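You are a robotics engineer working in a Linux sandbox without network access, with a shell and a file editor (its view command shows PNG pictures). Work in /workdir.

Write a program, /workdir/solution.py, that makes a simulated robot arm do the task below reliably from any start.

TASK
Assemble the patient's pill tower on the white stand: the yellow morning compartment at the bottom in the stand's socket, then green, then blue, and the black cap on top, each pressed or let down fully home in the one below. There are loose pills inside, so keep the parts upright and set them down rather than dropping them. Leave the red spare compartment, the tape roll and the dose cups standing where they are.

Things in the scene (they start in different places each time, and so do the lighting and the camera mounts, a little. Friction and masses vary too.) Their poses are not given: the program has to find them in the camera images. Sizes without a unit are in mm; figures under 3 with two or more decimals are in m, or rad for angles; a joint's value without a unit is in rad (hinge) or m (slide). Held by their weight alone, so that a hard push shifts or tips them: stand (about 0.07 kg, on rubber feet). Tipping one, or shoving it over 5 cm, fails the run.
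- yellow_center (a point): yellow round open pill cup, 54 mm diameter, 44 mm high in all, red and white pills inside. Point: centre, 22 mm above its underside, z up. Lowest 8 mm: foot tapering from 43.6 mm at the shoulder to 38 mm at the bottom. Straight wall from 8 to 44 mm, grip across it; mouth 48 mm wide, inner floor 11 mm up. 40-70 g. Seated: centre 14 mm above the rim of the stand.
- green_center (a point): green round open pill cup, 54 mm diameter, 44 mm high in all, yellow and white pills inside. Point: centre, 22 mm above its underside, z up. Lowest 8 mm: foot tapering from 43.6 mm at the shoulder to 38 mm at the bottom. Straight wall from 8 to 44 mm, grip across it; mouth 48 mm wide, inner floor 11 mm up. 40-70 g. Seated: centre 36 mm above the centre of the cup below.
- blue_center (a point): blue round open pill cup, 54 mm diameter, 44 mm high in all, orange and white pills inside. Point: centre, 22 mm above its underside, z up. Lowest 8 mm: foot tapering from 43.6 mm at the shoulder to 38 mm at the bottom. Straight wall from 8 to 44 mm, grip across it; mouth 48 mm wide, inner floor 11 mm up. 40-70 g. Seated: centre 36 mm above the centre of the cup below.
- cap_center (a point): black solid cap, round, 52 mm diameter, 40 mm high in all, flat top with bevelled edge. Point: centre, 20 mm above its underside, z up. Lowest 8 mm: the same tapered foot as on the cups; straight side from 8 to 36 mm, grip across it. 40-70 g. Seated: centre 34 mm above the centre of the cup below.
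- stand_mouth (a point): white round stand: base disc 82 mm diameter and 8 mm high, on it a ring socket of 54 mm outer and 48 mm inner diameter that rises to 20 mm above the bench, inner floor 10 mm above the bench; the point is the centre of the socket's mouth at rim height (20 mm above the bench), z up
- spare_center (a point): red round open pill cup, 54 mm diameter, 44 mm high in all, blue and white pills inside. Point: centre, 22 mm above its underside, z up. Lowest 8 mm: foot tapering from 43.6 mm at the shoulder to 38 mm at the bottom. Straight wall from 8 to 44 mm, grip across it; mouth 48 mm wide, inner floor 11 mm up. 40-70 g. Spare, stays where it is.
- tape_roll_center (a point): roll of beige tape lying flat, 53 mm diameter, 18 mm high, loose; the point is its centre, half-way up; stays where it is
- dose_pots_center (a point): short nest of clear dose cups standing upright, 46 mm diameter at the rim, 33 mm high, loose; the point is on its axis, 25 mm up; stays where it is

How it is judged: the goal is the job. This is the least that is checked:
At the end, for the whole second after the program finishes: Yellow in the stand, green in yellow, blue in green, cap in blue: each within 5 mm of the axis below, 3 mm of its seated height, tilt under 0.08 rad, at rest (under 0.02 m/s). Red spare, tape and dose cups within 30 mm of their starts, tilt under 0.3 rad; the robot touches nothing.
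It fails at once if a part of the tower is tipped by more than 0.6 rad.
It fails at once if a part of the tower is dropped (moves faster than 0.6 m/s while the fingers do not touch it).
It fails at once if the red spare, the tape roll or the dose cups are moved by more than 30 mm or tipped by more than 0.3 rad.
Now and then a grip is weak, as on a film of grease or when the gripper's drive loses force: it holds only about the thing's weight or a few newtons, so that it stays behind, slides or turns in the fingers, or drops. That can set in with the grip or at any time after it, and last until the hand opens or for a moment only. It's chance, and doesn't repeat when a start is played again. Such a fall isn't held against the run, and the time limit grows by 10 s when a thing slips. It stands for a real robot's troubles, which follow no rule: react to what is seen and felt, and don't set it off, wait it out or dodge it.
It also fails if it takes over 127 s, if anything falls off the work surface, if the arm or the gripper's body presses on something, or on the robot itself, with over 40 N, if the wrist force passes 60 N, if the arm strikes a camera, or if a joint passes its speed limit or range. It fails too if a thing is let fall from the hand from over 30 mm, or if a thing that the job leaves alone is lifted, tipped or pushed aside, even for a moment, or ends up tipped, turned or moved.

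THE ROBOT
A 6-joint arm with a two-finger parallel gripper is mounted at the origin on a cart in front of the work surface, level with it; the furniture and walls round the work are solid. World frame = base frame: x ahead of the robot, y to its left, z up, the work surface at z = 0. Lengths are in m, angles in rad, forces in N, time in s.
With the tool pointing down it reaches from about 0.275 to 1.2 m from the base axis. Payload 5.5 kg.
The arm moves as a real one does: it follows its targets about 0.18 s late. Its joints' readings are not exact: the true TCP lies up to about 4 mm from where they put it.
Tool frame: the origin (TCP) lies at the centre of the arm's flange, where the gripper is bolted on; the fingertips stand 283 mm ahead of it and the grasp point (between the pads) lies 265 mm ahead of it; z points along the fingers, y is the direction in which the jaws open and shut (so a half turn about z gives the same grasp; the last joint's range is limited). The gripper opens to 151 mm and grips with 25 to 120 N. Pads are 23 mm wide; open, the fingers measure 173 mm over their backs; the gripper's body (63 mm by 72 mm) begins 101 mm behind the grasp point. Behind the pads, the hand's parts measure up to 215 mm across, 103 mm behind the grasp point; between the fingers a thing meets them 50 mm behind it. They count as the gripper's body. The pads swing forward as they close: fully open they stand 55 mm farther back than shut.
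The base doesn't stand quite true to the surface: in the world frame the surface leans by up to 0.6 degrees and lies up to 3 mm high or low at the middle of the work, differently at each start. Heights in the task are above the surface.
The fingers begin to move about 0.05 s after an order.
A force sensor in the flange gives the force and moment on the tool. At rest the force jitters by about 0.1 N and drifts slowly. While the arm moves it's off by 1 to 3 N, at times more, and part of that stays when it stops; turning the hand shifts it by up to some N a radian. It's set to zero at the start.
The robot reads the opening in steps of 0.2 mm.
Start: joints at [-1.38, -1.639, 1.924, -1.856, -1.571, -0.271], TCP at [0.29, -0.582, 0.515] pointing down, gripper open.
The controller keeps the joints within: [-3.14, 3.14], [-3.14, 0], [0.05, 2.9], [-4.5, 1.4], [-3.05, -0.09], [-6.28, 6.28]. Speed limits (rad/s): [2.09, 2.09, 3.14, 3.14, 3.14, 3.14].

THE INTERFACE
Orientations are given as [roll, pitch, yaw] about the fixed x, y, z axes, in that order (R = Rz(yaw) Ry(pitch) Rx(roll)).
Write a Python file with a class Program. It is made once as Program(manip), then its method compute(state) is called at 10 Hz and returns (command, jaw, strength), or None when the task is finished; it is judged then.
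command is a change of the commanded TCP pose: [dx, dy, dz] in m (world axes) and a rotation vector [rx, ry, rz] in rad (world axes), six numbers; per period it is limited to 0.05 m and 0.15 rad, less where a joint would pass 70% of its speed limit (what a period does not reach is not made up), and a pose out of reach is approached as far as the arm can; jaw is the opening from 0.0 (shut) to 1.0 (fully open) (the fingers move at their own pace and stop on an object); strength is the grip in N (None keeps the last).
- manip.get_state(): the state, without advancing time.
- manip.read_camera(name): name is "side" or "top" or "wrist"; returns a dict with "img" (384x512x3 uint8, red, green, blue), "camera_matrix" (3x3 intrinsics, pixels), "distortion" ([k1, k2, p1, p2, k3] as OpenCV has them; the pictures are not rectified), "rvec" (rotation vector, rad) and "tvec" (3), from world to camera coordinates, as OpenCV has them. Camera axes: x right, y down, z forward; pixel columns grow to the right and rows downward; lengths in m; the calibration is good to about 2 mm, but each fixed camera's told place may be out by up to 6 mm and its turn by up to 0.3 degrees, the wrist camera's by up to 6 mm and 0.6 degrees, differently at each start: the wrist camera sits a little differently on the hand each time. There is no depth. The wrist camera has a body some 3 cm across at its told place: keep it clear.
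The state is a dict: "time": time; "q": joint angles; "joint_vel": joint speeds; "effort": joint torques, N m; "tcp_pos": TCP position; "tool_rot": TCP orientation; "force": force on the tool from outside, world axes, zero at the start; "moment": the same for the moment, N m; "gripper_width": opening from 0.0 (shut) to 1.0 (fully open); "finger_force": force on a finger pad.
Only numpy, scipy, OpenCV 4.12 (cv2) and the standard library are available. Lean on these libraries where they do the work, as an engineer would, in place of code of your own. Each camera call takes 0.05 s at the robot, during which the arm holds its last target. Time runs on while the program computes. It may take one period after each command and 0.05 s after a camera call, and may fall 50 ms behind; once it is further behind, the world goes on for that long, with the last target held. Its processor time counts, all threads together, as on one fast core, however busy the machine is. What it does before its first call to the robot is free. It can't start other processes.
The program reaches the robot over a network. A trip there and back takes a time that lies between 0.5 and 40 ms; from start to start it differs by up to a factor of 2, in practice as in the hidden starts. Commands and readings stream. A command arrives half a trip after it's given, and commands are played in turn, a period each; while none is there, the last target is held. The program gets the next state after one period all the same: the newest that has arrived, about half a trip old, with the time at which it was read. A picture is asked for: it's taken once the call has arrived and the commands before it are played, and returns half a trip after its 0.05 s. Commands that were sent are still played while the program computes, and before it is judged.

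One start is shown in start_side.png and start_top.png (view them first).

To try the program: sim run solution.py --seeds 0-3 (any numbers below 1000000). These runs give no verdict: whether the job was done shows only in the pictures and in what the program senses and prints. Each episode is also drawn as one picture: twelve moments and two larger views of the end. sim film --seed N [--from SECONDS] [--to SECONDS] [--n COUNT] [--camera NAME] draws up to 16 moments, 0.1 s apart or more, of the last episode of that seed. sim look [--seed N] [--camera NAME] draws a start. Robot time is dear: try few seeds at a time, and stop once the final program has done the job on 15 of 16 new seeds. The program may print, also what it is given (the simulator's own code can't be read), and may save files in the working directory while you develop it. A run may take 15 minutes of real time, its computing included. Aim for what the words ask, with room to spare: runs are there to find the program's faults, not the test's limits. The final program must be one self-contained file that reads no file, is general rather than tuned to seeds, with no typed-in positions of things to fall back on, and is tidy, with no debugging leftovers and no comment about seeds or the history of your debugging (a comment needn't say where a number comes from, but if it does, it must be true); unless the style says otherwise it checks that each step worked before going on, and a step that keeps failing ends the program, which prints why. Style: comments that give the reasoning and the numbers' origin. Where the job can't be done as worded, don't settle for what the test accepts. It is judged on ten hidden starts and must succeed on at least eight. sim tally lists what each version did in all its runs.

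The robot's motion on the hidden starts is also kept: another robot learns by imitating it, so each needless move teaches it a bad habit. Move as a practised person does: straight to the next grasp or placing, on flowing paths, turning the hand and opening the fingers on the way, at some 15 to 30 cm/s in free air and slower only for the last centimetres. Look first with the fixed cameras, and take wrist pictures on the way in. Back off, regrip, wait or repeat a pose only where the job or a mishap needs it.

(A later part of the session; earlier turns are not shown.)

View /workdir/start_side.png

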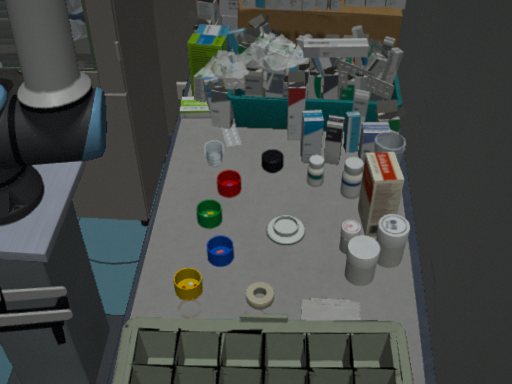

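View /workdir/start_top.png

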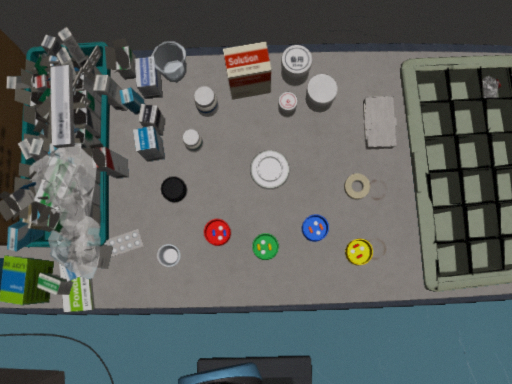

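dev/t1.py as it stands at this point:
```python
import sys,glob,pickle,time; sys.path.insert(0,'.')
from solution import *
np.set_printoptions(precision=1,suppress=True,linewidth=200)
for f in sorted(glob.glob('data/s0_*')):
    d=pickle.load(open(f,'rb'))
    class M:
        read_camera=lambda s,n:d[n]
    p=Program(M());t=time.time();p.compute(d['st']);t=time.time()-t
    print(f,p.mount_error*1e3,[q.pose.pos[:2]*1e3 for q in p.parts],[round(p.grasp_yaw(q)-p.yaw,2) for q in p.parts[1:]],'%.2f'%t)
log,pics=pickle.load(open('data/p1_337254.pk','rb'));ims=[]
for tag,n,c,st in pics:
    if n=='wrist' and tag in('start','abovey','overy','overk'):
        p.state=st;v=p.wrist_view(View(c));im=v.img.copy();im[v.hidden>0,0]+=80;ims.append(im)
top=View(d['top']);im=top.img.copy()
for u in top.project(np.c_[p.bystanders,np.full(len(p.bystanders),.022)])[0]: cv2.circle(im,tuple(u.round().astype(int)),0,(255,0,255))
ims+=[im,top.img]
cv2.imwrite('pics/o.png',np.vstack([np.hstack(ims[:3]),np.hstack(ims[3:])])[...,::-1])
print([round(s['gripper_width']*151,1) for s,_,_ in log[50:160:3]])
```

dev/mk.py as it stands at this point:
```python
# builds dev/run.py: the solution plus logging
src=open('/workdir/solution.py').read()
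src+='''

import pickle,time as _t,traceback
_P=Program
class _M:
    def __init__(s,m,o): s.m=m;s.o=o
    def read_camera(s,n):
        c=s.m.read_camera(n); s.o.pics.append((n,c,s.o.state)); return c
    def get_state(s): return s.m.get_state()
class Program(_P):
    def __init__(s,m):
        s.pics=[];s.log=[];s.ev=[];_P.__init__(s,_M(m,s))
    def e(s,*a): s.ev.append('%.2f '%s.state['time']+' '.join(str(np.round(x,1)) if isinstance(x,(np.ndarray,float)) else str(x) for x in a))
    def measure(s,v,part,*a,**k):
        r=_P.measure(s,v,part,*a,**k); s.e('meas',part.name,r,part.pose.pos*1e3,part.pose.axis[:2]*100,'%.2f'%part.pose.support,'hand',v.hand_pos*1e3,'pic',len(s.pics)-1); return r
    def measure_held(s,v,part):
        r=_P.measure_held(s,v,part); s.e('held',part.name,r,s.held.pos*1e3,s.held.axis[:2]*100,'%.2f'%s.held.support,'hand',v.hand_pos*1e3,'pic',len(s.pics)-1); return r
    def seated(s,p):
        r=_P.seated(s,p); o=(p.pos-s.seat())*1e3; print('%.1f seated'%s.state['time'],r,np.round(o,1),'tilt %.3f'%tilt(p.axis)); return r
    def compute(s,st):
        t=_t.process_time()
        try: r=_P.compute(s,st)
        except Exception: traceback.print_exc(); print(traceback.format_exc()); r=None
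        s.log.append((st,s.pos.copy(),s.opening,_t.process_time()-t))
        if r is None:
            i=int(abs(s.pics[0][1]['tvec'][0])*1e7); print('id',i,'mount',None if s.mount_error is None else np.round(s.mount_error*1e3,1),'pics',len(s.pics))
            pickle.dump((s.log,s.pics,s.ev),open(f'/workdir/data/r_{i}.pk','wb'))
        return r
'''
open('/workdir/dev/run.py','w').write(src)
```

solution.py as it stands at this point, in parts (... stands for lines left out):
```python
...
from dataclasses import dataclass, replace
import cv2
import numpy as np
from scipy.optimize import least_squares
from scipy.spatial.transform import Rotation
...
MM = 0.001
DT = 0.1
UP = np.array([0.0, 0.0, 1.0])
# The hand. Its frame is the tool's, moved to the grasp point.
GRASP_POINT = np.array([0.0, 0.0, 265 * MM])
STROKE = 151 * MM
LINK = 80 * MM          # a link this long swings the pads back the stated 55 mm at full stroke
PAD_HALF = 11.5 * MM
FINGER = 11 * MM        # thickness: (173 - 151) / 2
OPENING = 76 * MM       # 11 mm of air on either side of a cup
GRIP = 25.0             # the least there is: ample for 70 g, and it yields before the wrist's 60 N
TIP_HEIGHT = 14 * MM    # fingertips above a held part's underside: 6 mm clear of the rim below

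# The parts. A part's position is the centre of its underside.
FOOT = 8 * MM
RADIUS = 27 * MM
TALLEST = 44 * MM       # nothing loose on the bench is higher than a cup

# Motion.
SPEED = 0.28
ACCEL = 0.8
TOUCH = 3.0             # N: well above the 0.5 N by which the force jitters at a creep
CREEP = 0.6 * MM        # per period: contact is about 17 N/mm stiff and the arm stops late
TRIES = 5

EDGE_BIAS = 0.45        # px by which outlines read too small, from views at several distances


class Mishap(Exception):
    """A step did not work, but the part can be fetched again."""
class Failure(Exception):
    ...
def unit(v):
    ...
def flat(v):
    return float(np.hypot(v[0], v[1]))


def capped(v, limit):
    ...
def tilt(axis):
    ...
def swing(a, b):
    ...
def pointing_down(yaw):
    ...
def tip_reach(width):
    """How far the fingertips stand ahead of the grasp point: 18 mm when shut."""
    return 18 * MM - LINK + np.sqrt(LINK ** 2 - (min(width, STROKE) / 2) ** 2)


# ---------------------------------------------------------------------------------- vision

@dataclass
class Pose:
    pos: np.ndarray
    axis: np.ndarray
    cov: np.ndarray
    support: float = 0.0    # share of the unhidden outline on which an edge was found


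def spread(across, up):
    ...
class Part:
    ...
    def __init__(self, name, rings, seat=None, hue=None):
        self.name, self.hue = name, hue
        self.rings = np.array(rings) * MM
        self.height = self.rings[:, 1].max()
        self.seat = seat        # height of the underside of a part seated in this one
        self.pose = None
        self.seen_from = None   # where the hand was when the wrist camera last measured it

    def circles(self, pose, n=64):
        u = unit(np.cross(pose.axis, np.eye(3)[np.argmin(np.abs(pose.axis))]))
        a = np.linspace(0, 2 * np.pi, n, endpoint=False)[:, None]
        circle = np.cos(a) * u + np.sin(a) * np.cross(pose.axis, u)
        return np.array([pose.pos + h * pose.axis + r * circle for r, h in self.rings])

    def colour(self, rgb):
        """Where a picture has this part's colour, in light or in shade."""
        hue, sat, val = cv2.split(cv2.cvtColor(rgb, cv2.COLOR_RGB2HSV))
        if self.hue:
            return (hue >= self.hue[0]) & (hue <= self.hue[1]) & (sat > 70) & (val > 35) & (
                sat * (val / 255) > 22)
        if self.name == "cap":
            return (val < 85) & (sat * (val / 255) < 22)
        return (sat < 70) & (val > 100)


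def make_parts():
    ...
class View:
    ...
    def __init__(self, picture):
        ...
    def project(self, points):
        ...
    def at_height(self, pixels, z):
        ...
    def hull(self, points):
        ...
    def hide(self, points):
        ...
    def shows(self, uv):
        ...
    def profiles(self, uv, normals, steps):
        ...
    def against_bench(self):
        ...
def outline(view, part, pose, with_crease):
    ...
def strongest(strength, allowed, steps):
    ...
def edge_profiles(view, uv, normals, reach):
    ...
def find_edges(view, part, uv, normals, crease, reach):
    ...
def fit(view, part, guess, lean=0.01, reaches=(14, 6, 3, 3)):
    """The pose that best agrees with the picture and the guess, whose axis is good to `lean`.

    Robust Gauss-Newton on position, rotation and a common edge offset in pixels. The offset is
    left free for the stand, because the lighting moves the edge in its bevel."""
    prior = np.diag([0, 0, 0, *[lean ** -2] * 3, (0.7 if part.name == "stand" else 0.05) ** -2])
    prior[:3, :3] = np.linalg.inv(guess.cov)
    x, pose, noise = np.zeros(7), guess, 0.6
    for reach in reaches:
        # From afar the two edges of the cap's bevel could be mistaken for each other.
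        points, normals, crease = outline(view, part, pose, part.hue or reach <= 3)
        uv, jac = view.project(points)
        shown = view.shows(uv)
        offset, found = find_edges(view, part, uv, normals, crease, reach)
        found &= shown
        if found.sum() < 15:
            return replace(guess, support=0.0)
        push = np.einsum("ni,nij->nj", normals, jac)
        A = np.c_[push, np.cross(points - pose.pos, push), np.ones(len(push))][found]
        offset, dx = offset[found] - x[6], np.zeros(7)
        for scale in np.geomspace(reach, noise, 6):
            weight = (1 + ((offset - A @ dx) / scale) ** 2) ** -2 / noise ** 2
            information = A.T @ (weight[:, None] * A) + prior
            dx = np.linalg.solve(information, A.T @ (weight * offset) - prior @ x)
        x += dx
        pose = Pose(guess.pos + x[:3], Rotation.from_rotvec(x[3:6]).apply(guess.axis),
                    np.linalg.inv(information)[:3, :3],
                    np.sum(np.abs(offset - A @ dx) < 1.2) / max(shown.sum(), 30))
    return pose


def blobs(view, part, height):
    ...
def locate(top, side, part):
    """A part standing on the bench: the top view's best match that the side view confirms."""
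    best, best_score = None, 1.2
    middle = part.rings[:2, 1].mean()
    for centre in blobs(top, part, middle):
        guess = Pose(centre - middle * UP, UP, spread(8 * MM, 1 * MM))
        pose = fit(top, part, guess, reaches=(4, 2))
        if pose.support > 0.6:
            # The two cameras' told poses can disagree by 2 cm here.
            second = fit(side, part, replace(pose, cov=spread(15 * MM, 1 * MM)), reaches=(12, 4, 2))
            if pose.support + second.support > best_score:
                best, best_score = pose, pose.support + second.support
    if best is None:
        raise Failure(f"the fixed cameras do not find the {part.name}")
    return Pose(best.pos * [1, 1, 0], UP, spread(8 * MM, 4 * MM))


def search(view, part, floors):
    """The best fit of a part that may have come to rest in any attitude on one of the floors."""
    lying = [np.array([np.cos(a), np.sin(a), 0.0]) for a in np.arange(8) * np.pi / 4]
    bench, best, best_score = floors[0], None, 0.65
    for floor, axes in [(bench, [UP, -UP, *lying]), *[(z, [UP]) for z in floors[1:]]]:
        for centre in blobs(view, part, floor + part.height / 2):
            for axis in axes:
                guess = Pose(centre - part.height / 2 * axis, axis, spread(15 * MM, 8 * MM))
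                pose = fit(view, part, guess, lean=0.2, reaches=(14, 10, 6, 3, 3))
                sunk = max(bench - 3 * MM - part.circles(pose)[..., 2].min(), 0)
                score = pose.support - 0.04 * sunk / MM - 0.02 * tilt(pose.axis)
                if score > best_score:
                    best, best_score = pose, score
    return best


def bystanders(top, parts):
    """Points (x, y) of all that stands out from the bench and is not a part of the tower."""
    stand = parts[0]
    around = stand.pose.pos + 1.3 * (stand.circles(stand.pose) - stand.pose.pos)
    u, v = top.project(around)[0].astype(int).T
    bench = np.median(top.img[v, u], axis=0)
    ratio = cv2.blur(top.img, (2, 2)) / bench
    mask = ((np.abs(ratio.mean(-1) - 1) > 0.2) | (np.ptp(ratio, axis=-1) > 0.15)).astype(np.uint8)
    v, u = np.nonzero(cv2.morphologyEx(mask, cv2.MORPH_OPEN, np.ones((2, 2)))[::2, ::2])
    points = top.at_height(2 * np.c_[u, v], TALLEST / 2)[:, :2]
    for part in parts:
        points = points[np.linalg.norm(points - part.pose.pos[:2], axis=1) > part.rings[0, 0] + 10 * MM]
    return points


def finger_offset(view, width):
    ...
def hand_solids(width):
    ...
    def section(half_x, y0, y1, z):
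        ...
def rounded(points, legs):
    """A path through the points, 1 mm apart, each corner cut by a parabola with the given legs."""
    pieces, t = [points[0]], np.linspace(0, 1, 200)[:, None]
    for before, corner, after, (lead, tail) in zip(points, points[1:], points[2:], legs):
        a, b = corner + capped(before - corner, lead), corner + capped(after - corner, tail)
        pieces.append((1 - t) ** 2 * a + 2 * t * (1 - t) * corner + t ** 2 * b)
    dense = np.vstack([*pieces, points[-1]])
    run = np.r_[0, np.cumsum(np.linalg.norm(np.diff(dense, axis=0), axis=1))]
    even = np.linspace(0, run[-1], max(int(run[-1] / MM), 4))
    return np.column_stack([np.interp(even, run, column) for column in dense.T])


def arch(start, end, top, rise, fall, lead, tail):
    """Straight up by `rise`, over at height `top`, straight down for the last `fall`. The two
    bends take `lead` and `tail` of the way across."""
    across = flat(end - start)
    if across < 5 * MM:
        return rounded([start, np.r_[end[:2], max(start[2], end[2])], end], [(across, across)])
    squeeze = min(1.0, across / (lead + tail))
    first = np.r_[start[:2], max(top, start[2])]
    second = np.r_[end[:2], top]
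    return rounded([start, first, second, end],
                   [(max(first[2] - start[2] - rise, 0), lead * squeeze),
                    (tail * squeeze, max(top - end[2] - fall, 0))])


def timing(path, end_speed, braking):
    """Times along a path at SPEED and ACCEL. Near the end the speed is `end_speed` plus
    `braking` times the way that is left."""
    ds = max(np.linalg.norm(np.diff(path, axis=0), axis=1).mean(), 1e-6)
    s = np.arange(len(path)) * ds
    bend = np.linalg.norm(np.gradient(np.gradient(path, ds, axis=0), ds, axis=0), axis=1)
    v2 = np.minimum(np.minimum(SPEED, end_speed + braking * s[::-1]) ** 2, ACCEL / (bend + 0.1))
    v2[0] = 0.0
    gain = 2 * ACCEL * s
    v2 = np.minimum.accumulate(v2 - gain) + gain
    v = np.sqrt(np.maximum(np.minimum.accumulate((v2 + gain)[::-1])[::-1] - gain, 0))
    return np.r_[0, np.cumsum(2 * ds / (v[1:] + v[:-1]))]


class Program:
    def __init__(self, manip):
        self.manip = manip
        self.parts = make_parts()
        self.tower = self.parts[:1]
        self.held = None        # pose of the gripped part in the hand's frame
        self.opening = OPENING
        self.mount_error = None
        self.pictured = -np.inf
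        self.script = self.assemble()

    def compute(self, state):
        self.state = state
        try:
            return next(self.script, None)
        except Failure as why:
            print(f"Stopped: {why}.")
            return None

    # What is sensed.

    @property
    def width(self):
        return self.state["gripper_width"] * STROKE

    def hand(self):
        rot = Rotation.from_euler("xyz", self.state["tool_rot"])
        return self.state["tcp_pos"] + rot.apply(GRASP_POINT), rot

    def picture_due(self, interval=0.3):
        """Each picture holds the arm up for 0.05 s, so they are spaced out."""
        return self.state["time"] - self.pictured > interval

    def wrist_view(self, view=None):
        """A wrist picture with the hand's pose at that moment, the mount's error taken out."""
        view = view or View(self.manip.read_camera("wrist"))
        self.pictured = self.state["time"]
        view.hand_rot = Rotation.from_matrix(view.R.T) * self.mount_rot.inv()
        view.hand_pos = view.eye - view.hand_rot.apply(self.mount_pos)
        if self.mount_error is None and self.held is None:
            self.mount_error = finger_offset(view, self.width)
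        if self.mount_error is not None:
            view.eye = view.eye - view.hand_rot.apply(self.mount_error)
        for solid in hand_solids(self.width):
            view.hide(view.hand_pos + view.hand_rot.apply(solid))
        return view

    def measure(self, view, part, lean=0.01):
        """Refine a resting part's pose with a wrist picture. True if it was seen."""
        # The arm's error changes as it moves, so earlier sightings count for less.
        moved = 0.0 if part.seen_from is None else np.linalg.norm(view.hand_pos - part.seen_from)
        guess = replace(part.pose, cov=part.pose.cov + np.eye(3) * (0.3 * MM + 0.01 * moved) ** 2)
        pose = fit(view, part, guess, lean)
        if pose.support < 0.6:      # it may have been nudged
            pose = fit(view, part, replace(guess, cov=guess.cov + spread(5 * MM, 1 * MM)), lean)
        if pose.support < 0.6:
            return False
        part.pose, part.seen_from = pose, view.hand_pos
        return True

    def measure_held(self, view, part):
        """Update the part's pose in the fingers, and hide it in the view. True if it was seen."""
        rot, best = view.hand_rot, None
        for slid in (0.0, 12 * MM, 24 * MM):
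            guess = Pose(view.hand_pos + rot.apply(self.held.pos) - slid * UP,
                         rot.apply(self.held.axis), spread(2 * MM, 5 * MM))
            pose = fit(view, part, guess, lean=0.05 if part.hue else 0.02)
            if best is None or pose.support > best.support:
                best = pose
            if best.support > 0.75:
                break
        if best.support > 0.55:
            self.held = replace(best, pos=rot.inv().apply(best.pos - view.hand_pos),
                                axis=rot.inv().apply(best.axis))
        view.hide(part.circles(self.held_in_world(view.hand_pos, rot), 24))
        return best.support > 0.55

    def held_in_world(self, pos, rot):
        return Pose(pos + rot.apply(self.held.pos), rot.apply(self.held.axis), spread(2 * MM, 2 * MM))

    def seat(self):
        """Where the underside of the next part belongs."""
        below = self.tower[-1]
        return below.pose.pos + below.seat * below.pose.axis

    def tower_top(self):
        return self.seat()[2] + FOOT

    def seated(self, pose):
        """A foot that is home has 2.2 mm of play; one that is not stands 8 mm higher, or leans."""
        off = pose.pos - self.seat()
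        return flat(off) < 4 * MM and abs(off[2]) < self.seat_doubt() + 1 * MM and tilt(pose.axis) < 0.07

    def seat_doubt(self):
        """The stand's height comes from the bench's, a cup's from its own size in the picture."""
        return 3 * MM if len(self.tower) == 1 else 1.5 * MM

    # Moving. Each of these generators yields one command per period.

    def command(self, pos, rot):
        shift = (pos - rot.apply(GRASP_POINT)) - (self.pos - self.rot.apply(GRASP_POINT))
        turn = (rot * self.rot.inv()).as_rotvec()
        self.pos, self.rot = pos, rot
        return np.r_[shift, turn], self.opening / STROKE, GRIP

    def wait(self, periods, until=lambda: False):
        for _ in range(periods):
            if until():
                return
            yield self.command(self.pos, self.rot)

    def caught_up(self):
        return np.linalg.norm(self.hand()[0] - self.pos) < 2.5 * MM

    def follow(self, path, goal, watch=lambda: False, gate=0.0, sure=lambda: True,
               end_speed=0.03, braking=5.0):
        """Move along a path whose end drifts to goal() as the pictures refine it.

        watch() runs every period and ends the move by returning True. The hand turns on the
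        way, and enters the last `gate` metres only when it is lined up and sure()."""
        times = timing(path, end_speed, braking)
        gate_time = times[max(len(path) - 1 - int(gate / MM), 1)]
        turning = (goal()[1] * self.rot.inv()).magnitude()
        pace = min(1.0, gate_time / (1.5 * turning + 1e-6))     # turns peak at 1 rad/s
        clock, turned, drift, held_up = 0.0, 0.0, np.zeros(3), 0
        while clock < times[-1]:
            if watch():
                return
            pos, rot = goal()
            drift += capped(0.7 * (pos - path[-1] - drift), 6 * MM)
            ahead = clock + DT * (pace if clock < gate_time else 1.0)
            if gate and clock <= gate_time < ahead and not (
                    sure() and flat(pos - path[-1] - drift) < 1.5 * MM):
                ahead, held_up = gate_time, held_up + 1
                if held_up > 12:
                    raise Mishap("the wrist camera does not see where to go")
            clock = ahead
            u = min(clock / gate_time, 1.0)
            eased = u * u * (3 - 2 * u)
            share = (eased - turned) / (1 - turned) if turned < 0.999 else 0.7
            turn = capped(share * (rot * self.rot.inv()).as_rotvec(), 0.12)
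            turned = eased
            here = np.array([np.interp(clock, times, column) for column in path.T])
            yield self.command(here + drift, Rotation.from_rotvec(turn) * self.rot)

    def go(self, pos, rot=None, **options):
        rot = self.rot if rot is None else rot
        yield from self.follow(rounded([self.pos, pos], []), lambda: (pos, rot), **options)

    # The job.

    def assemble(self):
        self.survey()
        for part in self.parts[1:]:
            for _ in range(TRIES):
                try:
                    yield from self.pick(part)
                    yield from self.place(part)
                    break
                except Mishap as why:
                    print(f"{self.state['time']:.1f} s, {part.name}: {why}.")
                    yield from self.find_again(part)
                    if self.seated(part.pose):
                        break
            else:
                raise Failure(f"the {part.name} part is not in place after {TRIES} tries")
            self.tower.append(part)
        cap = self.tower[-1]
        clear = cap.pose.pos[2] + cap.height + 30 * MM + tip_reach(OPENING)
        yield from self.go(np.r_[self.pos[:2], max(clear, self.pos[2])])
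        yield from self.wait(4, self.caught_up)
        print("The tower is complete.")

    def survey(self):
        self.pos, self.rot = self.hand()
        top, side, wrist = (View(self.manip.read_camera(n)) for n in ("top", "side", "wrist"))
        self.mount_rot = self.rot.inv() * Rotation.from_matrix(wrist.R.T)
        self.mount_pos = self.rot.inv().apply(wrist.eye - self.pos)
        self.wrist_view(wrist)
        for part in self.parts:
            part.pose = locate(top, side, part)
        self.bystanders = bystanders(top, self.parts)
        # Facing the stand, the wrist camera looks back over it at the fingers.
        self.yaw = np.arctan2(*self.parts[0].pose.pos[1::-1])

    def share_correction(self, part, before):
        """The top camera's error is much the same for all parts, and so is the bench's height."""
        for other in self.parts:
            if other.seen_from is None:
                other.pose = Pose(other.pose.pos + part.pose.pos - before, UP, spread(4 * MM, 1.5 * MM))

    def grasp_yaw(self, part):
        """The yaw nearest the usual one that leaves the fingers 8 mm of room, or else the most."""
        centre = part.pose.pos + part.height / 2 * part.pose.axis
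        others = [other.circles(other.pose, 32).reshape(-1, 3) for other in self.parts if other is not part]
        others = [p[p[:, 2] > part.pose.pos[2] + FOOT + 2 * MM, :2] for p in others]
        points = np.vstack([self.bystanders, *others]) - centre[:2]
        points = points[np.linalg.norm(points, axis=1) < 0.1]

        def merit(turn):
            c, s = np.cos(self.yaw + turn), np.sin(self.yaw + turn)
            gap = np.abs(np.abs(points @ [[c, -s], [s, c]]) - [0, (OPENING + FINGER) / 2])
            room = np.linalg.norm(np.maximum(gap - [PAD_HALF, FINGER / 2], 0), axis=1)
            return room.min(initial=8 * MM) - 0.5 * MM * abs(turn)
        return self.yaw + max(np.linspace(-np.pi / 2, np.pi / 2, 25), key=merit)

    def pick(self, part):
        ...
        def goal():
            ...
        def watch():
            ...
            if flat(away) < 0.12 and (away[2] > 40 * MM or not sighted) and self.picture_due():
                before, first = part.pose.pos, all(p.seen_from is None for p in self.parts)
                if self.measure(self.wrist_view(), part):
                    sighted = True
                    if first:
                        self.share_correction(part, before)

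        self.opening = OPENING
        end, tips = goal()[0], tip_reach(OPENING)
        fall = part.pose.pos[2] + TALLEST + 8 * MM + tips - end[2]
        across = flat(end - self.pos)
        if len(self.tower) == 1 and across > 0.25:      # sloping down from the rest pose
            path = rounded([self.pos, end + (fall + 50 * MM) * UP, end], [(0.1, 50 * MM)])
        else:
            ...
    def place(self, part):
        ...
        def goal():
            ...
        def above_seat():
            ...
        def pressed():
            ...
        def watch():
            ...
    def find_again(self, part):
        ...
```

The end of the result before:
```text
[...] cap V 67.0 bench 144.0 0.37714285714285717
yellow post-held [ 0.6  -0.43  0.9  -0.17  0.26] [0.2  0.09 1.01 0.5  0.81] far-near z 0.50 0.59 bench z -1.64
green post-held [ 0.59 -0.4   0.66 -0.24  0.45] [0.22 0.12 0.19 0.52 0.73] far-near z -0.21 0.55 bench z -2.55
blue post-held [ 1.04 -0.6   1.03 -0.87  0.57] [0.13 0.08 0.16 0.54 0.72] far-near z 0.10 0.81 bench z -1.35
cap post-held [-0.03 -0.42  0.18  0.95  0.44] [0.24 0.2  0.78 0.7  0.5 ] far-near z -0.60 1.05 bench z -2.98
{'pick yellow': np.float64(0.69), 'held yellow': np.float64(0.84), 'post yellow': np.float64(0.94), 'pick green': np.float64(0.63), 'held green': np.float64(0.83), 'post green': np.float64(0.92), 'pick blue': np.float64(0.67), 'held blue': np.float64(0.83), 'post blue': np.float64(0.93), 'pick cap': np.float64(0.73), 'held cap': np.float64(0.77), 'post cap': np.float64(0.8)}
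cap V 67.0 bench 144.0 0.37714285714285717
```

```bash
cd /workdir; python3 - <<'E'
s=open('solution.py').read()
def between(a,b,new):
    global s
    i=s.index(a); j=s.index(b,i) if b else len(s); s=s[:i]+new+s[j:]
def rep(a,b):
    global s
    assert s.count(a)==1,a; s=s.replace(a,b)
rep('''GRIP = 25.0             # the least there is: ample for 70 g, and it yields before the wrist's 60 N
''','''GRIP = 25.0             # the least there is: ample for 70 g, and gentle if a part should snag
FIRM_GRIP = 50.0        # for a part that is seen to slide or felt to be loose
EMPTY = 44 * MM         # fingers closer than this hold no part
''')
rep('''TOUCH = 3.0             # N: well above the 0.5 N by which the force jitters at a creep
''','''TOUCH = 3.0             # N: well above the 0.5 N by which the force jitters at a creep
BUMP = 6.0              # N: twice what the sensor is off by while the arm moves
''')
rep('''TRIES = 5
''','''TRIES = 5
TOPPLED = 0.8           # rad: a part that leans more than this is lying on its side
''')
rep('''    support: float = 0.0    # share of the unhidden outline on which an edge was found
''','''    support: float = 0.0    # share of the unhidden outline on which an edge was found
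    edges: int = 0          # number of such edge points, of about 100 on a whole outline
''')
between('''        pose = Pose(guess.pos + x[:3]''','''def blobs''','''        edges = int(np.sum(np.abs(offset - A @ dx) < 1.2))
        pose = Pose(guess.pos + x[:3], Rotation.from_rotvec(x[3:6]).apply(guess.axis),
                    np.linalg.inv(information)[:3, :3], edges / max(shown.sum(), 30), edges)
    return pose


''')
between('def search(','def bystanders','''def search(view, part, floors):
    """The best fit of a lost part near where it last was: in any attitude on the bench, which is
    the first of the floors, or upright on another. None if there is no good one."""
    lying = [np.array([np.cos(a), np.sin(a), 0.0]) for a in np.arange(8) * np.pi / 4]
    bench, best, best_score = floors[0], None, 0.65
    for floor, axes in [(bench, [UP, -UP, *lying]), *[(z, [UP]) for z in floors[1:]]]:
        for centre in blobs(view, part, floor + part.height / 2):
            if flat(centre - part.pose.pos) > 0.35:
                continue
            for axis in axes:
                guess = Pose(centre - part.height / 2 * axis, axis, spread(15 * MM, 8 * MM))
                pose = fit(view, part, guess, lean=0.2, reaches=(14, 10, 6, 3, 3))
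                # Upside down, a part has nearly the outline of an upright one sunk in the bench.
                sunk = max(bench - 3 * MM - part.circles(pose)[..., 2].min(), 0)
                score = pose.support - 0.04 * sunk / MM - 0.02 * tilt(pose.axis)
                if pose.edges >= 55 and score > best_score:
                    best, best_score = pose, score
    return best


''')
rep('''"""Points (x, y) of all that stands out from the bench and is not a part of the tower."""''','''"""Points of all that stands out from the bench and is not a part of the tower. One picture
    gives no heights, so all are taken to be as tall as a cup."""''')
rep('''TALLEST / 2)[:, :2]
    for part in parts:
        points = points[np.linalg.norm(points - part.pose.pos[:2], axis=1) > part.rings[0, 0] + 10 * MM]
    return points
''','''TALLEST / 2) + TALLEST / 2 * UP
    for part in parts:
        points = points[flat(points - part.pose.pos) > part.rings[0, 0] + 10 * MM]
    return points
''')
rep("    return float(np.hypot(v[0], v[1]))","    return np.hypot(v[..., 0], v[..., 1])")
between('''    across = flat(end - start)
    if across < 5''','''    first = ''','''    squeeze = min(1.0, flat(end - start) / (lead + tail))
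''')
between('def timing(','    v2[0] = 0.0','''def timing(path, limits):
    """Times along a path from rest, within a speed limit for each point and within ACCEL."""
    ds = max(np.linalg.norm(np.diff(path, axis=0), axis=1).mean(), 1e-6)
    s = np.arange(len(path)) * ds
    bend = np.linalg.norm(np.gradient(np.gradient(path, ds, axis=0), ds, axis=0), axis=1)
    v2 = np.minimum(limits ** 2, ACCEL / (bend + 0.1))
''')
rep("max(int(run[-1] / MM), 4))","max(int(run[-1] / MM), 8))")
rep('''        self.opening = OPENING
        self.mount''','''        self.opening, self.grip = OPENING, GRIP
        self.forces = []
        self.mount''')
rep('''        self.state = state
''','''        self.state = state
        self.forces.append(state["force"][2])
''')
rep('''    def picture_due(''','''    def pushed_up(self):
        """The sensor's offset changes as the arm moves, so the last second serves as its zero."""
        return self.forces[-1] - np.median(self.forces[-10:])

    def picture_due(''')
rep("STROKE, GRIP\n","STROKE, self.grip\n")
between('''        for slid in (0.0''','''            if best is None''','''        for slid, turned in ((0, 0), (12 * MM, 0), (24 * MM, 0), (6 * MM, 0.3), (6 * MM, -0.3)):
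            turn = rot * Rotation.from_rotvec([0, turned, 0])
            guess = Pose(view.hand_pos + turn.apply(self.held.pos) - slid * UP,
                         turn.apply(self.held.axis), spread(3 * MM, 5 * MM))
            pose = fit(view, part, guess, part.lean_doubt)
''')
rep('''        self.pose = None
''','''        self.lean_doubt = 0.05 if hue else 0.02     # black on black, the cap's tilt barely shows
        self.pose = None
''')
rep('''"""Update the part's pose in the fingers, and hide it in the view. True if it was seen."""''','''"""Update the part's pose in the fingers, where it may have slid or turned, and hide it."""''')
rep('''        return best.support > 0.55
''','')
between('    def caught_up(','    # The job.','''    def caught_up(self, within):
        return np.linalg.norm(self.hand()[0] - self.pos) < within

    def follow(self, path, goal, watch=lambda: False, rise=0.0, gate=0.0, sure=lambda: True,
               end_speed=0.03, braking=5.0):
        """Move along a path whose end drifts to goal() as the pictures refine it.

        The hand turns between the first `rise` and the last `gate` metres, and enters these only
        when it is lined up and sure(). Near the end the speed is `end_speed` plus `braking` times
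        the way left. watch() runs every period and ends the move by returning True. The result
        is False if the move had to be given up at the gate."""
        last = max(len(path) - 1 - int(gate / MM), 4)
        first = min(int(rise / MM), last - 3)
        limits = np.minimum(SPEED, end_speed + braking * MM * np.arange(len(path))[::-1])
        turning = (goal()[1] * self.rot.inv()).magnitude()      # at 0.8 rad/s on average, at most
        limits[first:last] = np.minimum(limits[first:last], 0.8 * (last - first) * MM / (turning + 1e-6))
        times = timing(path, limits)
        clock, turned, drift, held_up = 0.0, 0.0, np.zeros(3), 0
        while clock < times[-1] and not watch():
            pos, rot = goal()
            drift += capped(0.7 * (pos - path[-1] - drift), 6 * MM)
            lined_up = np.linalg.norm(pos - path[-1] - drift) < 1.5 * MM
            if gate and clock <= times[last] < clock + DT and not (lined_up and sure()):
                clock, held_up = times[last], held_up + 1
                if held_up > 15:
                    return False
            else:
                clock += DT
            u = np.interp(clock, times[[first, last]], [0, 1])
            eased = u * u * (3 - 2 * u)
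            share = (eased - turned) / (1 - turned) if turned < 0.999 else 0.7
            turn = capped(share * (rot * self.rot.inv()).as_rotvec(), 0.13)
            turned = eased
            here = np.array([np.interp(clock, times, column) for column in path.T])
            yield self.command(here + drift, Rotation.from_rotvec(turn) * self.rot)
        return True

''')
between('''        cap = self.tower[-1]''','    def survey','''        cap, rot = self.tower[-1], self.rot
        end = np.r_[self.pos[:2], cap.pose.pos[2] + cap.height + 30 * MM + tip_reach(OPENING)]
        yield from self.follow(rounded([self.pos, end], []), lambda: (end, rot))
        yield from self.wait(4, lambda: self.caught_up(5 * MM))
        print("The tower is complete.")

''')
between('    def grasp_yaw(',None,'''    def neighbours(self, part):
        """Points of the things round a part that reach above its foot, relative to its middle
        in x and y, and at their own height."""
        others = [p.circles(p.pose, 32).reshape(-1, 3) for p in self.parts if p is not part]
        points = np.vstack([self.bystanders, *others])
        points = points[points[:, 2] > part.bottom() + FOOT + 3 * MM]
        points = points - (part.pose.pos + part.height / 2 * part.pose.axis) * [1, 1, 0]
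        return points[flat(points) < 0.11]

    def clear_above(self, part):
        """The height to get over before moving or turning next to a part that has strayed up to
        its neighbours. The finger links, which reach farther, only meet the tall ones."""
        points = self.neighbours(part)
        near = flat(points) < np.where(points[:, 2] > TALLEST + 10 * MM, 75 * MM, 50 * MM)
        return points[near, 2].max(initial=0.0)

    def grasp_yaw(self, part):
        """The yaw nearest the usual one that leaves the hand 6 mm of room, or else the most."""
        points = self.neighbours(part)
        # Half the hand's size in x and y at each point's height: fingers, or the links above them.
        tall = points[:, 2:] > part.bottom() + TIP_HEIGHT + 40 * MM
        half = np.where(tall, [20 * MM, OPENING / 2 + 44 * MM], [PAD_HALF, OPENING / 2 + FINGER])

        def merit(turn):
            c, s = np.cos(self.yaw + turn), np.sin(self.yaw + turn)
            room = (np.abs(points[:, :2] @ [[c, -s], [s, c]]) - half).max(1, initial=-1.0)
            return room.min(initial=6 * MM) - 0.5 * MM * abs(turn)
        return self.yaw + max(np.linspace(-np.pi / 2, np.pi / 2, 25), key=merit)

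    def grasp(self, part, yaw):
        """The hand's pose for gripping a part: along its axis, or, if it is lying, at 45 degrees
        over its mouth, so that another 45 degrees past the vertical stand it up."""
        axis = part.pose.axis if tilt(part.pose.axis) > 0.06 else UP
        pos = part.pose.pos + (TIP_HEIGHT + tip_reach(2 * RADIUS)) * axis
        if tilt(axis) < TOPPLED:
            return pos, swing(UP, axis) * pointing_down(yaw)
        return pos, swing(UP, unit(axis + UP)) * pointing_down(np.arctan2(-axis[1], -axis[0]))

    def pick(self, part):
        yaw, sighted = self.grasp_yaw(part), False

        def watch():
            nonlocal sighted
            away = self.hand()[0] - self.grasp(part, yaw)[0]
            if flat(away) < 0.1 and (away[2] > 40 * MM or not sighted) and self.picture_due():
                before, first = part.pose.pos, all(p.seen_from is None for p in self.parts)
                if self.measure(self.wrist_view(), part):
                    sighted = True
                    if first:
                        self.share_correction(part, before)

        end, rot = self.grasp(part, yaw)
        across, rise = flat(end - self.pos), 0.0
        tips = tip_reach(OPENING) + PAD_HALF * np.sin(max(tilt(-r.apply(UP)) for r in (rot, self.rot)))
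        fall = max(part.top(), TALLEST, self.clear_above(part)) + 8 * MM + tips - end[2]
        if len(self.tower) == 1 and across > 0.25:      # sloping down from the rest pose
            path = rounded([self.pos, end + (fall + 50 * MM) * UP, end], [(0.1, 50 * MM)])
        elif across < 25 * MM and (rot * self.rot.inv()).magnitude() < 0.3:     # already over it
            path = rounded([self.pos, np.r_[end[:2], self.pos[2]], end], [(across, across)])
        else:
            # Up until the fingertips are clear of the tower, and level for the 70 mm past it.
            clear = max(self.tower_top(), TALLEST) + 6 * MM + tips
            rise = max(clear - self.pos[2], 0)
            top = max(clear + 15 * MM, end[2] + fall + 25 * MM)
            tail = np.clip(flat(end - self.seat()) - 70 * MM, 20 * MM, 0.12)
            path = arch(self.pos, end, top, rise, fall, 30 * MM, tail)
        if not (yield from self.follow(path, lambda: self.grasp(part, yaw), watch, rise,
                                       gate=fall - 4 * MM, sure=lambda: sighted)):
            raise Mishap("it is not where it was seen")

        # The fingers need 0.2 s to reach the part, in which the arm makes up its last 4 mm.
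        yield from self.wait(5, lambda: self.caught_up(4 * MM))
        self.opening = 0.0
        yield from self.wait(6, lambda: self.state["finger_force"] > 5 and self.width < 60 * MM)
        if not EMPTY < self.width < 60 * MM:
            raise Mishap(f"the fingers closed to {self.width / MM:.0f} mm, not on the part")
        # The pads centre the part between them and square it up.
        pos, rot = self.hand()
        self.held = replace(part.pose, pos=rot.inv().apply(part.pose.pos - pos) * [1, 0, 1],
                            axis=unit(rot.inv().apply(part.pose.axis) * [1, 0, 1]))

    def check_grip(self, part):
        part.pose = self.held_in_world(*self.hand())
        if self.width < EMPTY:
            raise Mishap("it slipped out of the fingers")

    def carry(self, part):
        """Bring the held part over the tower and down to just short of its seat."""
        below, gripped, origin = self.tower[-1], self.held.pos, part.pose.pos
        yaw, sighted = self.yaw, False
        if tilt(-self.held.axis) > 0.5:
            # The hand will lean, wrist camera down: let it lean to the robot, off the clutter.
            yaw = 2.7 if self.rot.as_euler("xyz")[2] > 0.4 else -1.9
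        upright = pointing_down(yaw)

        def goal():
            axis = upright.apply(self.held.axis)
            rot = swing(axis, UP) * upright if tilt(axis) > 0.05 else upright
            return self.seat() + self.seat_doubt() * UP - rot.apply(self.held.pos), rot

        def watch():
            nonlocal sighted
            self.check_grip(part)
            off = part.pose.pos - self.seat()
            if self.picture_due():
                view = self.wrist_view()
                self.measure_held(view, part)
                if flat(off) < 0.1 and (off[2] > FOOT or not sighted):
                    sighted |= self.measure(view, below, lean=0.003)
                slid = np.linalg.norm(self.held.pos - gripped)
                lifted = self.held_in_world(view.hand_pos, view.hand_rot).pos[2] - origin[2]
                if slid > 5 * MM and lifted < 4 * MM and flat(part.pose.pos - origin) < 10 * MM:
                    raise Mishap("it stayed behind")
                if slid > 3 * MM or self.state["finger_force"] < 0.6 * GRIP:
                    self.grip = FIRM_GRIP
            return flat(off) < 10 * MM and self.pos[2] < self.hand()[0][2] and self.pushed_up() > BUMP

        self.pictured = self.state["time"]
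        end = goal()[0]
        rise = max(25 * MM, self.clear_above(part) + 5 * MM - part.bottom())
        fall = FOOT + 8 * MM
        top = max(self.pos[2] + max(TALLEST + 18 * MM - part.bottom(), rise + 10 * MM),
                  end[2] + fall + 18 * MM)
        # The climb is over 75 mm short of the tower, before a finger could touch it.
        lead = np.clip(flat(end - self.pos) - 75 * MM, 20 * MM, 80 * MM)
        path = arch(self.pos, end, top, rise, fall, lead, 30 * MM)
        if not (yield from self.follow(path, goal, watch, rise, gate=fall - 4 * MM,
                                       sure=lambda: sighted, end_speed=0.012, braking=4.0)):
            raise Failure(f"the wrist camera does not find the {below.name} to put the {part.name} on")

    def press_home(self, part):
        """Creep down to contact. False if that comes too soon, with the foot on the rim."""
        # In a weak grip the part slides up before the force is felt, hence the floor.
        floor = self.pos[2] - 2 * self.seat_doubt() - 2 * MM
        while self.pushed_up() < TOUCH and self.pos[2] > floor:
            yield self.command(self.pos - CREEP * UP, self.rot)
            self.check_grip(part)
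        # Take back the steps that the arm has yet to make.
        contact = np.r_[self.pos[:2], self.hand()[0][2]]
        if part.pose.pos[2] > self.seat()[2] + self.seat_doubt() + 2 * MM:
            yield self.command(contact, self.rot)
            self.measure_held(self.wrist_view(), part)      # it may only have slid in the fingers
            self.check_grip(part)
            if part.pose.pos[2] > self.seat()[2] + self.seat_doubt() + 2 * MM:
                return False
        self.let_go()
        yield self.command(contact, self.rot)
        return True

    def let_go(self):
        self.opening, self.grip, self.held = OPENING, GRIP, None

    def place(self, part):
        for _ in range(3):
            yield from self.carry(part)
            if (yield from self.press_home(part)):
                break
        else:
            raise Failure(f"the {part.name} keeps catching on the rim")
        yield from self.wait(6, lambda: self.width > OPENING - 10 * MM)
        part.seen_from = None
        if not (self.measure(self.wrist_view(), part, part.lean_doubt) and self.seated(part.pose)):
            raise Mishap("it is not seated")

    def find_again(self, part):
        """Open the hand and find where the part has come to rest: two wrist pictures must agree.
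        If it is out of that camera's sight, the fixed cameras tell where to take the hand."""
        self.let_go()
        yield from self.wait(6, lambda: self.width > OPENING - 10 * MM)
        bench = self.parts[0].pose.pos[2]
        floors = [bench, self.seat()[2] + FOOT / 2, bench + TALLEST - FOOT / 2]
        hover, last = self.tower_top() + TALLEST + 30 * MM, None
        for _ in range(12):
            pose = search(self.wrist_view(), part, floors)
            if pose and last and np.linalg.norm(pose.pos - last.pos) < 2 * MM:
                break
            last = pose
            if pose is None:
                for camera in ("side", "top"):
                    pose = pose or search(View(self.manip.read_camera(camera)), part, floors)
                end = np.r_[pose.pos[:2], hover] if pose else self.pos + [-20 * MM, 0, 40 * MM]
                top, hover = max(hover, end[2]), hover + 10 * MM
                rise = max(hover - 30 * MM - self.pos[2], 0)
                yield from self.follow(arch(self.pos, end, top, rise, 0, 30 * MM, 30 * MM),
                                       lambda: (end, pointing_down(self.yaw)), rise=rise)
            yield from self.wait(2)
        else:
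            raise Failure(f"the {part.name} is not to be found")
        part.pose, part.seen_from = replace(pose, cov=spread(2 * MM, 2 * MM)), self.hand()[0]
        if tilt(pose.axis) > np.pi - TOPPLED:
            raise Failure(f"the {part.name} has landed upside down")
        if tilt(pose.axis) > TOPPLED and part.hue:
            print(f"The {part.name} cup has fallen over: its pills must be checked.")
''')
rep('''    def colour(''','''    def bottom(self):
        return self.circles(self.pose)[..., 2].min()

    def top(self):
        return self.circles(self.pose)[..., 2].max()

    def colour(''')
open('solution.py','w').write(s)

m=open('dev/mk.py').read()
m=m.replace("src+='''","import sys\nsrc+='\\nFAULT=%r\\n'%(sys.argv[1] if len(sys.argv)>1 else '')\nsrc+='''")
m=m.replace("s.pics=[];","s.pics=[];s.fired=set();s.n=0;s.burst=0;")
m=m.replace('''        s.log.append(''','''        if FAULT and r is not None:
            k=len(s.tower); s.n=s.n+1 if s.held is not None else 0
            rng=np.random.default_rng(int(abs(s.pics[0][1]['tvec'][0])*1e7)+k)
            at={'stay':1,'drop':int(rng.integers(5,13)),'late':int(rng.integers(12,19))}[FAULT if FAULT!='mix' else rng.choice(['stay','drop','drop','late'])]
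            if s.n==at and k not in s.fired: s.fired.add(k); s.burst=6 if at==1 else 3; print('%.1f inject'%st['time'],at,np.round(s.pos*1e3))
            if s.burst and s.held is not None: s.burst-=1; r=(r[0],58/151,r[2])
            else: s.burst=0
        s.log.append(''')
m=m.replace('''import pickle,time''','''_S=search
def search(v,p,f):
    r=_S(v,p,f); print('  search',int(v.K[0,0]),r and (np.round(r.pos*1e3),np.round(r.axis,2),round(r.support,2),r.edges)); return r
import pickle,time''')
m=m.replace("part.name,r,s.held","part.name,True,s.held")
open('dev/mk.py','w').write(m)
E
python3 dev/t1.py | head -7; python3 dev/mk.py mix; sim run dev/run.py --seeds 12-15
```

```text
data/s0_223004.pk [-5.6  1.9 -1.4] [array([661.3, -17.7]), array([491.6, -40.9]), array([528. ,  61.6]), array([472.4, 156.4]), array([ 482. , -235.3])] [np.float64(0.0), np.float64(0.0), np.float64(0.0), np.float64(0.0)] 0.14
data/s0_276365.pk [-0.9  0.6  2.8] [array([645.3, -74.2]), array([492.2, -39.7]), array([ 473.6, -230.5]), array([ 515.4, -136.8]), array([601.4, 138.4])] [np.float64(0.0), np.float64(0.0), np.float64(0.0), np.float64(0.0)] 0.12
data/s0_283458.pk [-4.1  2.  -4.5] [array([662.6, -52.1]), array([530.5,  62.9]), array([494.7, -37.5]), array([613.4, 135. ]), array([ 478.8, -239. ])] [np.float64(0.0), np.float64(0.0), np.float64(0.0), np.float64(0.0)] 0.11
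data/s0_306733.pk [3.1 2.2 1. ] [array([614.6, -54.7]), array([609.7, 141.5]), array([514.5,  54. ]), array([ 519.7, -138.1]), array([ 604.4, -247.7])] [np.float64(0.0), np.float64(0.0), np.float64(0.0), np.float64(0.0)] 0.12
data/s0_326670.pk [-0.1  0.6 -4.8] [array([670.9, -89.1]), array([463.4, 147.8]), array([ 519.6, -149.5]), array([612.5, 133.2]), array([512.9,  48.8])] [np.float64(0.0), np.float64(0.0), np.float64(0.0), np.float64(0.0)] 0.13
data/s0_337254.pk [-2.7 -3.6 -3.2] [array([617.9, -35.5]), array([467.2, 171.2]), array([ 605.4, -241.3]), array([ 460.9, -235.9]), array([486.7, -45.1])] [np.float64(0.13), np.float64(0.0), np.float64(0.0), np.float64(0.0)] 0.14
[87.6, 51.6, 51.6, 51.6, 51.6, 51.6, 51.6, 51.6, 51.6, 51.6, 51.6, 51.6, 51.6, 51.6, 51.6, 51.6, 51.6, 51.6, 51.6, 51.6, 51.6, 51.6, 51.6, 51.6, 51.6, 51.6, 51.6, 51.6, 51.6, 51.6, 51.6, 51.6, 73.8, 87.6, 87.6, 87.6, 87.6]
seed 12: stopped at 4.98 s: the force at the wrist passed 60 N (4.98 s, 0.1 s of it while the program computed)
  peaks (forces smoothed over 0.04 s; joint_speed as a share of its limit): {'wrist_N': 63.98, 'joint_speed': 0.24}
  printed:
    4.5 inject 12 [652. -32.  76.]
seed 13: ran (14.0 s, 0.17 s of it while the program computed)
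  peaks (forces smoothed over 0.04 s; joint_speed as a share of its limit): {'wrist_N': 11.94, 'joint_speed': 0.42}
  printed:
    5.5 inject 18 [661. -53.  43.]
    6.1 seated True [ 0.8 -0.5  0.4] tilt 0.011
    9.5 inject 12 [659. -52. 101.]
    11.0 s, green: it is not seated.
      search 406 (array([673., -68.,  83.]), array([-0.5 ,  0.54, -0.68]), np.float64(0.81), 73)
      search 406 None
      search 636 None
      search 652 None
      search 406 (array([670., -62.,  98.]), array([-0.33,  0.32, -0.89]), np.float64(0.98), 88)
      search 406 (array([670., -62.,  98.]), array([-0.33,  0.33, -0.89]), np.float64(0.99), 89)
    Stopped: the green has landed upside down.
    id 199300 mount [-0.3  4.1 -4.2] pics 26
seed 14: ran (45.77 s, 0.22 s of it while the program computed)
  peaks (forces smoothed over 0.04 s; joint_speed as a share of its limit): {'wrist_N': 10.7, 'joint_speed': 0.39}
  printed:
    5.2 inject 10 [596.  40.  91.]
    5.8 s, yellow: it slipped out of the fingers.
      search 406 None
      search 636 (array([574.,  48.,  11.]), array([-0.01, -0.02,  1.  ]), np.float64(0.98), 110)
      search 406 (array([576.,  62.,   0.]), array([-0.02,  0.01,  1.  ]), np.float64(0.96), 106)
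      search 406 (array([576.,  62.,  -0.]), array([-0.02,  0.01,  1.  ]), np.float64(0.95), 105)
    7.5 seated False [-98.4  94.6  -9.6] tilt 0.020
    11.7 seated True [ 0.8 -0.4  2.2] tilt 0.019
    14.7 inject 9 [629.  -7. 111.]
    15.3 s, green: it slipped out of the fingers.
      search 406 None
      search 636 (array([592.,  51.,   9.]), array([-0.3 , -0.1 ,  0.95]), np.float64(0.86), 95)
      search 406 (array([595.,  36.,  24.]), array([-0.42,  0.91, -0.01]), np.float64(0.92), 83)
      search 406 (array([596.,  36.,  24.]), array([-0.42,  0.91, -0.04]), np.float64(0.92), 83)
    The green cup has fallen over: its pills must be checked.
    17.4 seated False [-79.2  68.  -23.2] tilt 1.611
    24.4 seated True [ 0.7  0.1 -0.1] tilt 0.020
    28.3 inject 1 [490. -46.  30.]
    28.6 s, blue: it stayed behind.
      search 406 (array([490., -46.,  -2.]), array([-0.02,  0.  ,  1.  ]), np.float64(0.96), 107)
      search 406 (array([490., -46.,  -2.]), array([-0.02,  0.  ,  1.  ]), np.float64(0.98), 109)
    29.1 seated False [-184.3  -16.3  -84.5] tilt 0.019
    33.3 seated True [-0.2 -0.9  0.5] tilt 0.020
    37.0 inject 12 [654. -93. 185.]
    37.5 s, cap: it slipped out of the fingers.
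      search 406 (array([ 602., -232.,   -2.]), array([-0.01,  0.07,  1.  ]), np.float64(0.99), 111)
      search 406 (array([ 595., -229.,   -3.]), array([-0.01, -0.  ,  1.  ]), np.float64(0.97), 110)
      search 406 (array([ 595., -228.,   -4.]), array([-0.02, -0.01,  1.  ]), np.float64(0.98), 111)
    38.4 seated False [ -78.3 -194.2 -124.3] tilt 0.018
    43.7 seated True [-0.4  0.5 -0. ] tilt 0.021
    The tower is complete.
    id 211789 mount [-3.1  1.8 -3.2] pics 79
seed 15: ran (19.07 s, 0.16 s of it while the program computed)
  peaks (forces smoothed over 0.04 s; joint_speed as a share of its limit): {'wrist_N': 8.89, 'joint_speed': 0.33}
  printed:
    5.5 inject 11 [581.   3.  89.]
    6.1 s, yellow: it slipped out of the fingers.
      search 406 None
      search 636 (array([578.,  35.,  44.]), array([-0.02,  0.1 , -0.99]), np.float64(0.89), 80)
      search 406 (array([579.,  27.,  -1.]), array([-0.  , -0.01,  1.  ]), np.float64(0.98), 106)
      search 406 (array([579.,  27.,  -1.]), array([-0.  , -0.01,  1.  ]), np.float64(0.99), 107)
    7.9 seated False [-52.7 101.8 -11.5] tilt 0.007
    12.4 seated True [ 0.5 -0.5 -1.5] tilt 0.008
    15.8 inject 10 [624. -13. 108.]
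    16.4 s, green: it slipped out of the fingers.
      search 406 (array([628.,   6.,  -3.]), array([-0.  , -0.02,  1.  ]), np.float64(0.88), 61)
      search 406 (array([627.,   7.,  48.]), array([ 0.02, -0.03, -1.  ]), np.float64(0.95), 55)
      search 406 (array([628.,   6.,  -2.]), array([ 0.01, -0.01,  1.  ]), np.float64(0.88), 66)
      search 406 (array([627.,   7.,  48.]), array([ 0.02, -0.03, -1.  ]), np.float64(0.97), 56)
      search 406 (array([627.,   7.,  48.]), array([ 0.02, -0.03, -1.  ]), np.float64(0.97), 56)
    Stopped: the green has landed upside down.
    id 289052 mount [ 0.3 -5.  -5.8] pics 31
seed 12 drawn, picture: /workdir/pics/film_24_12.png
seed 13 drawn, picture: /workdir/pics/film_24_13.png
seed 14 drawn, picture: /workdir/pics/film_24_14.png
seed 15 drawn, picture: /workdir/pics/film_24_15.png
4 run
```

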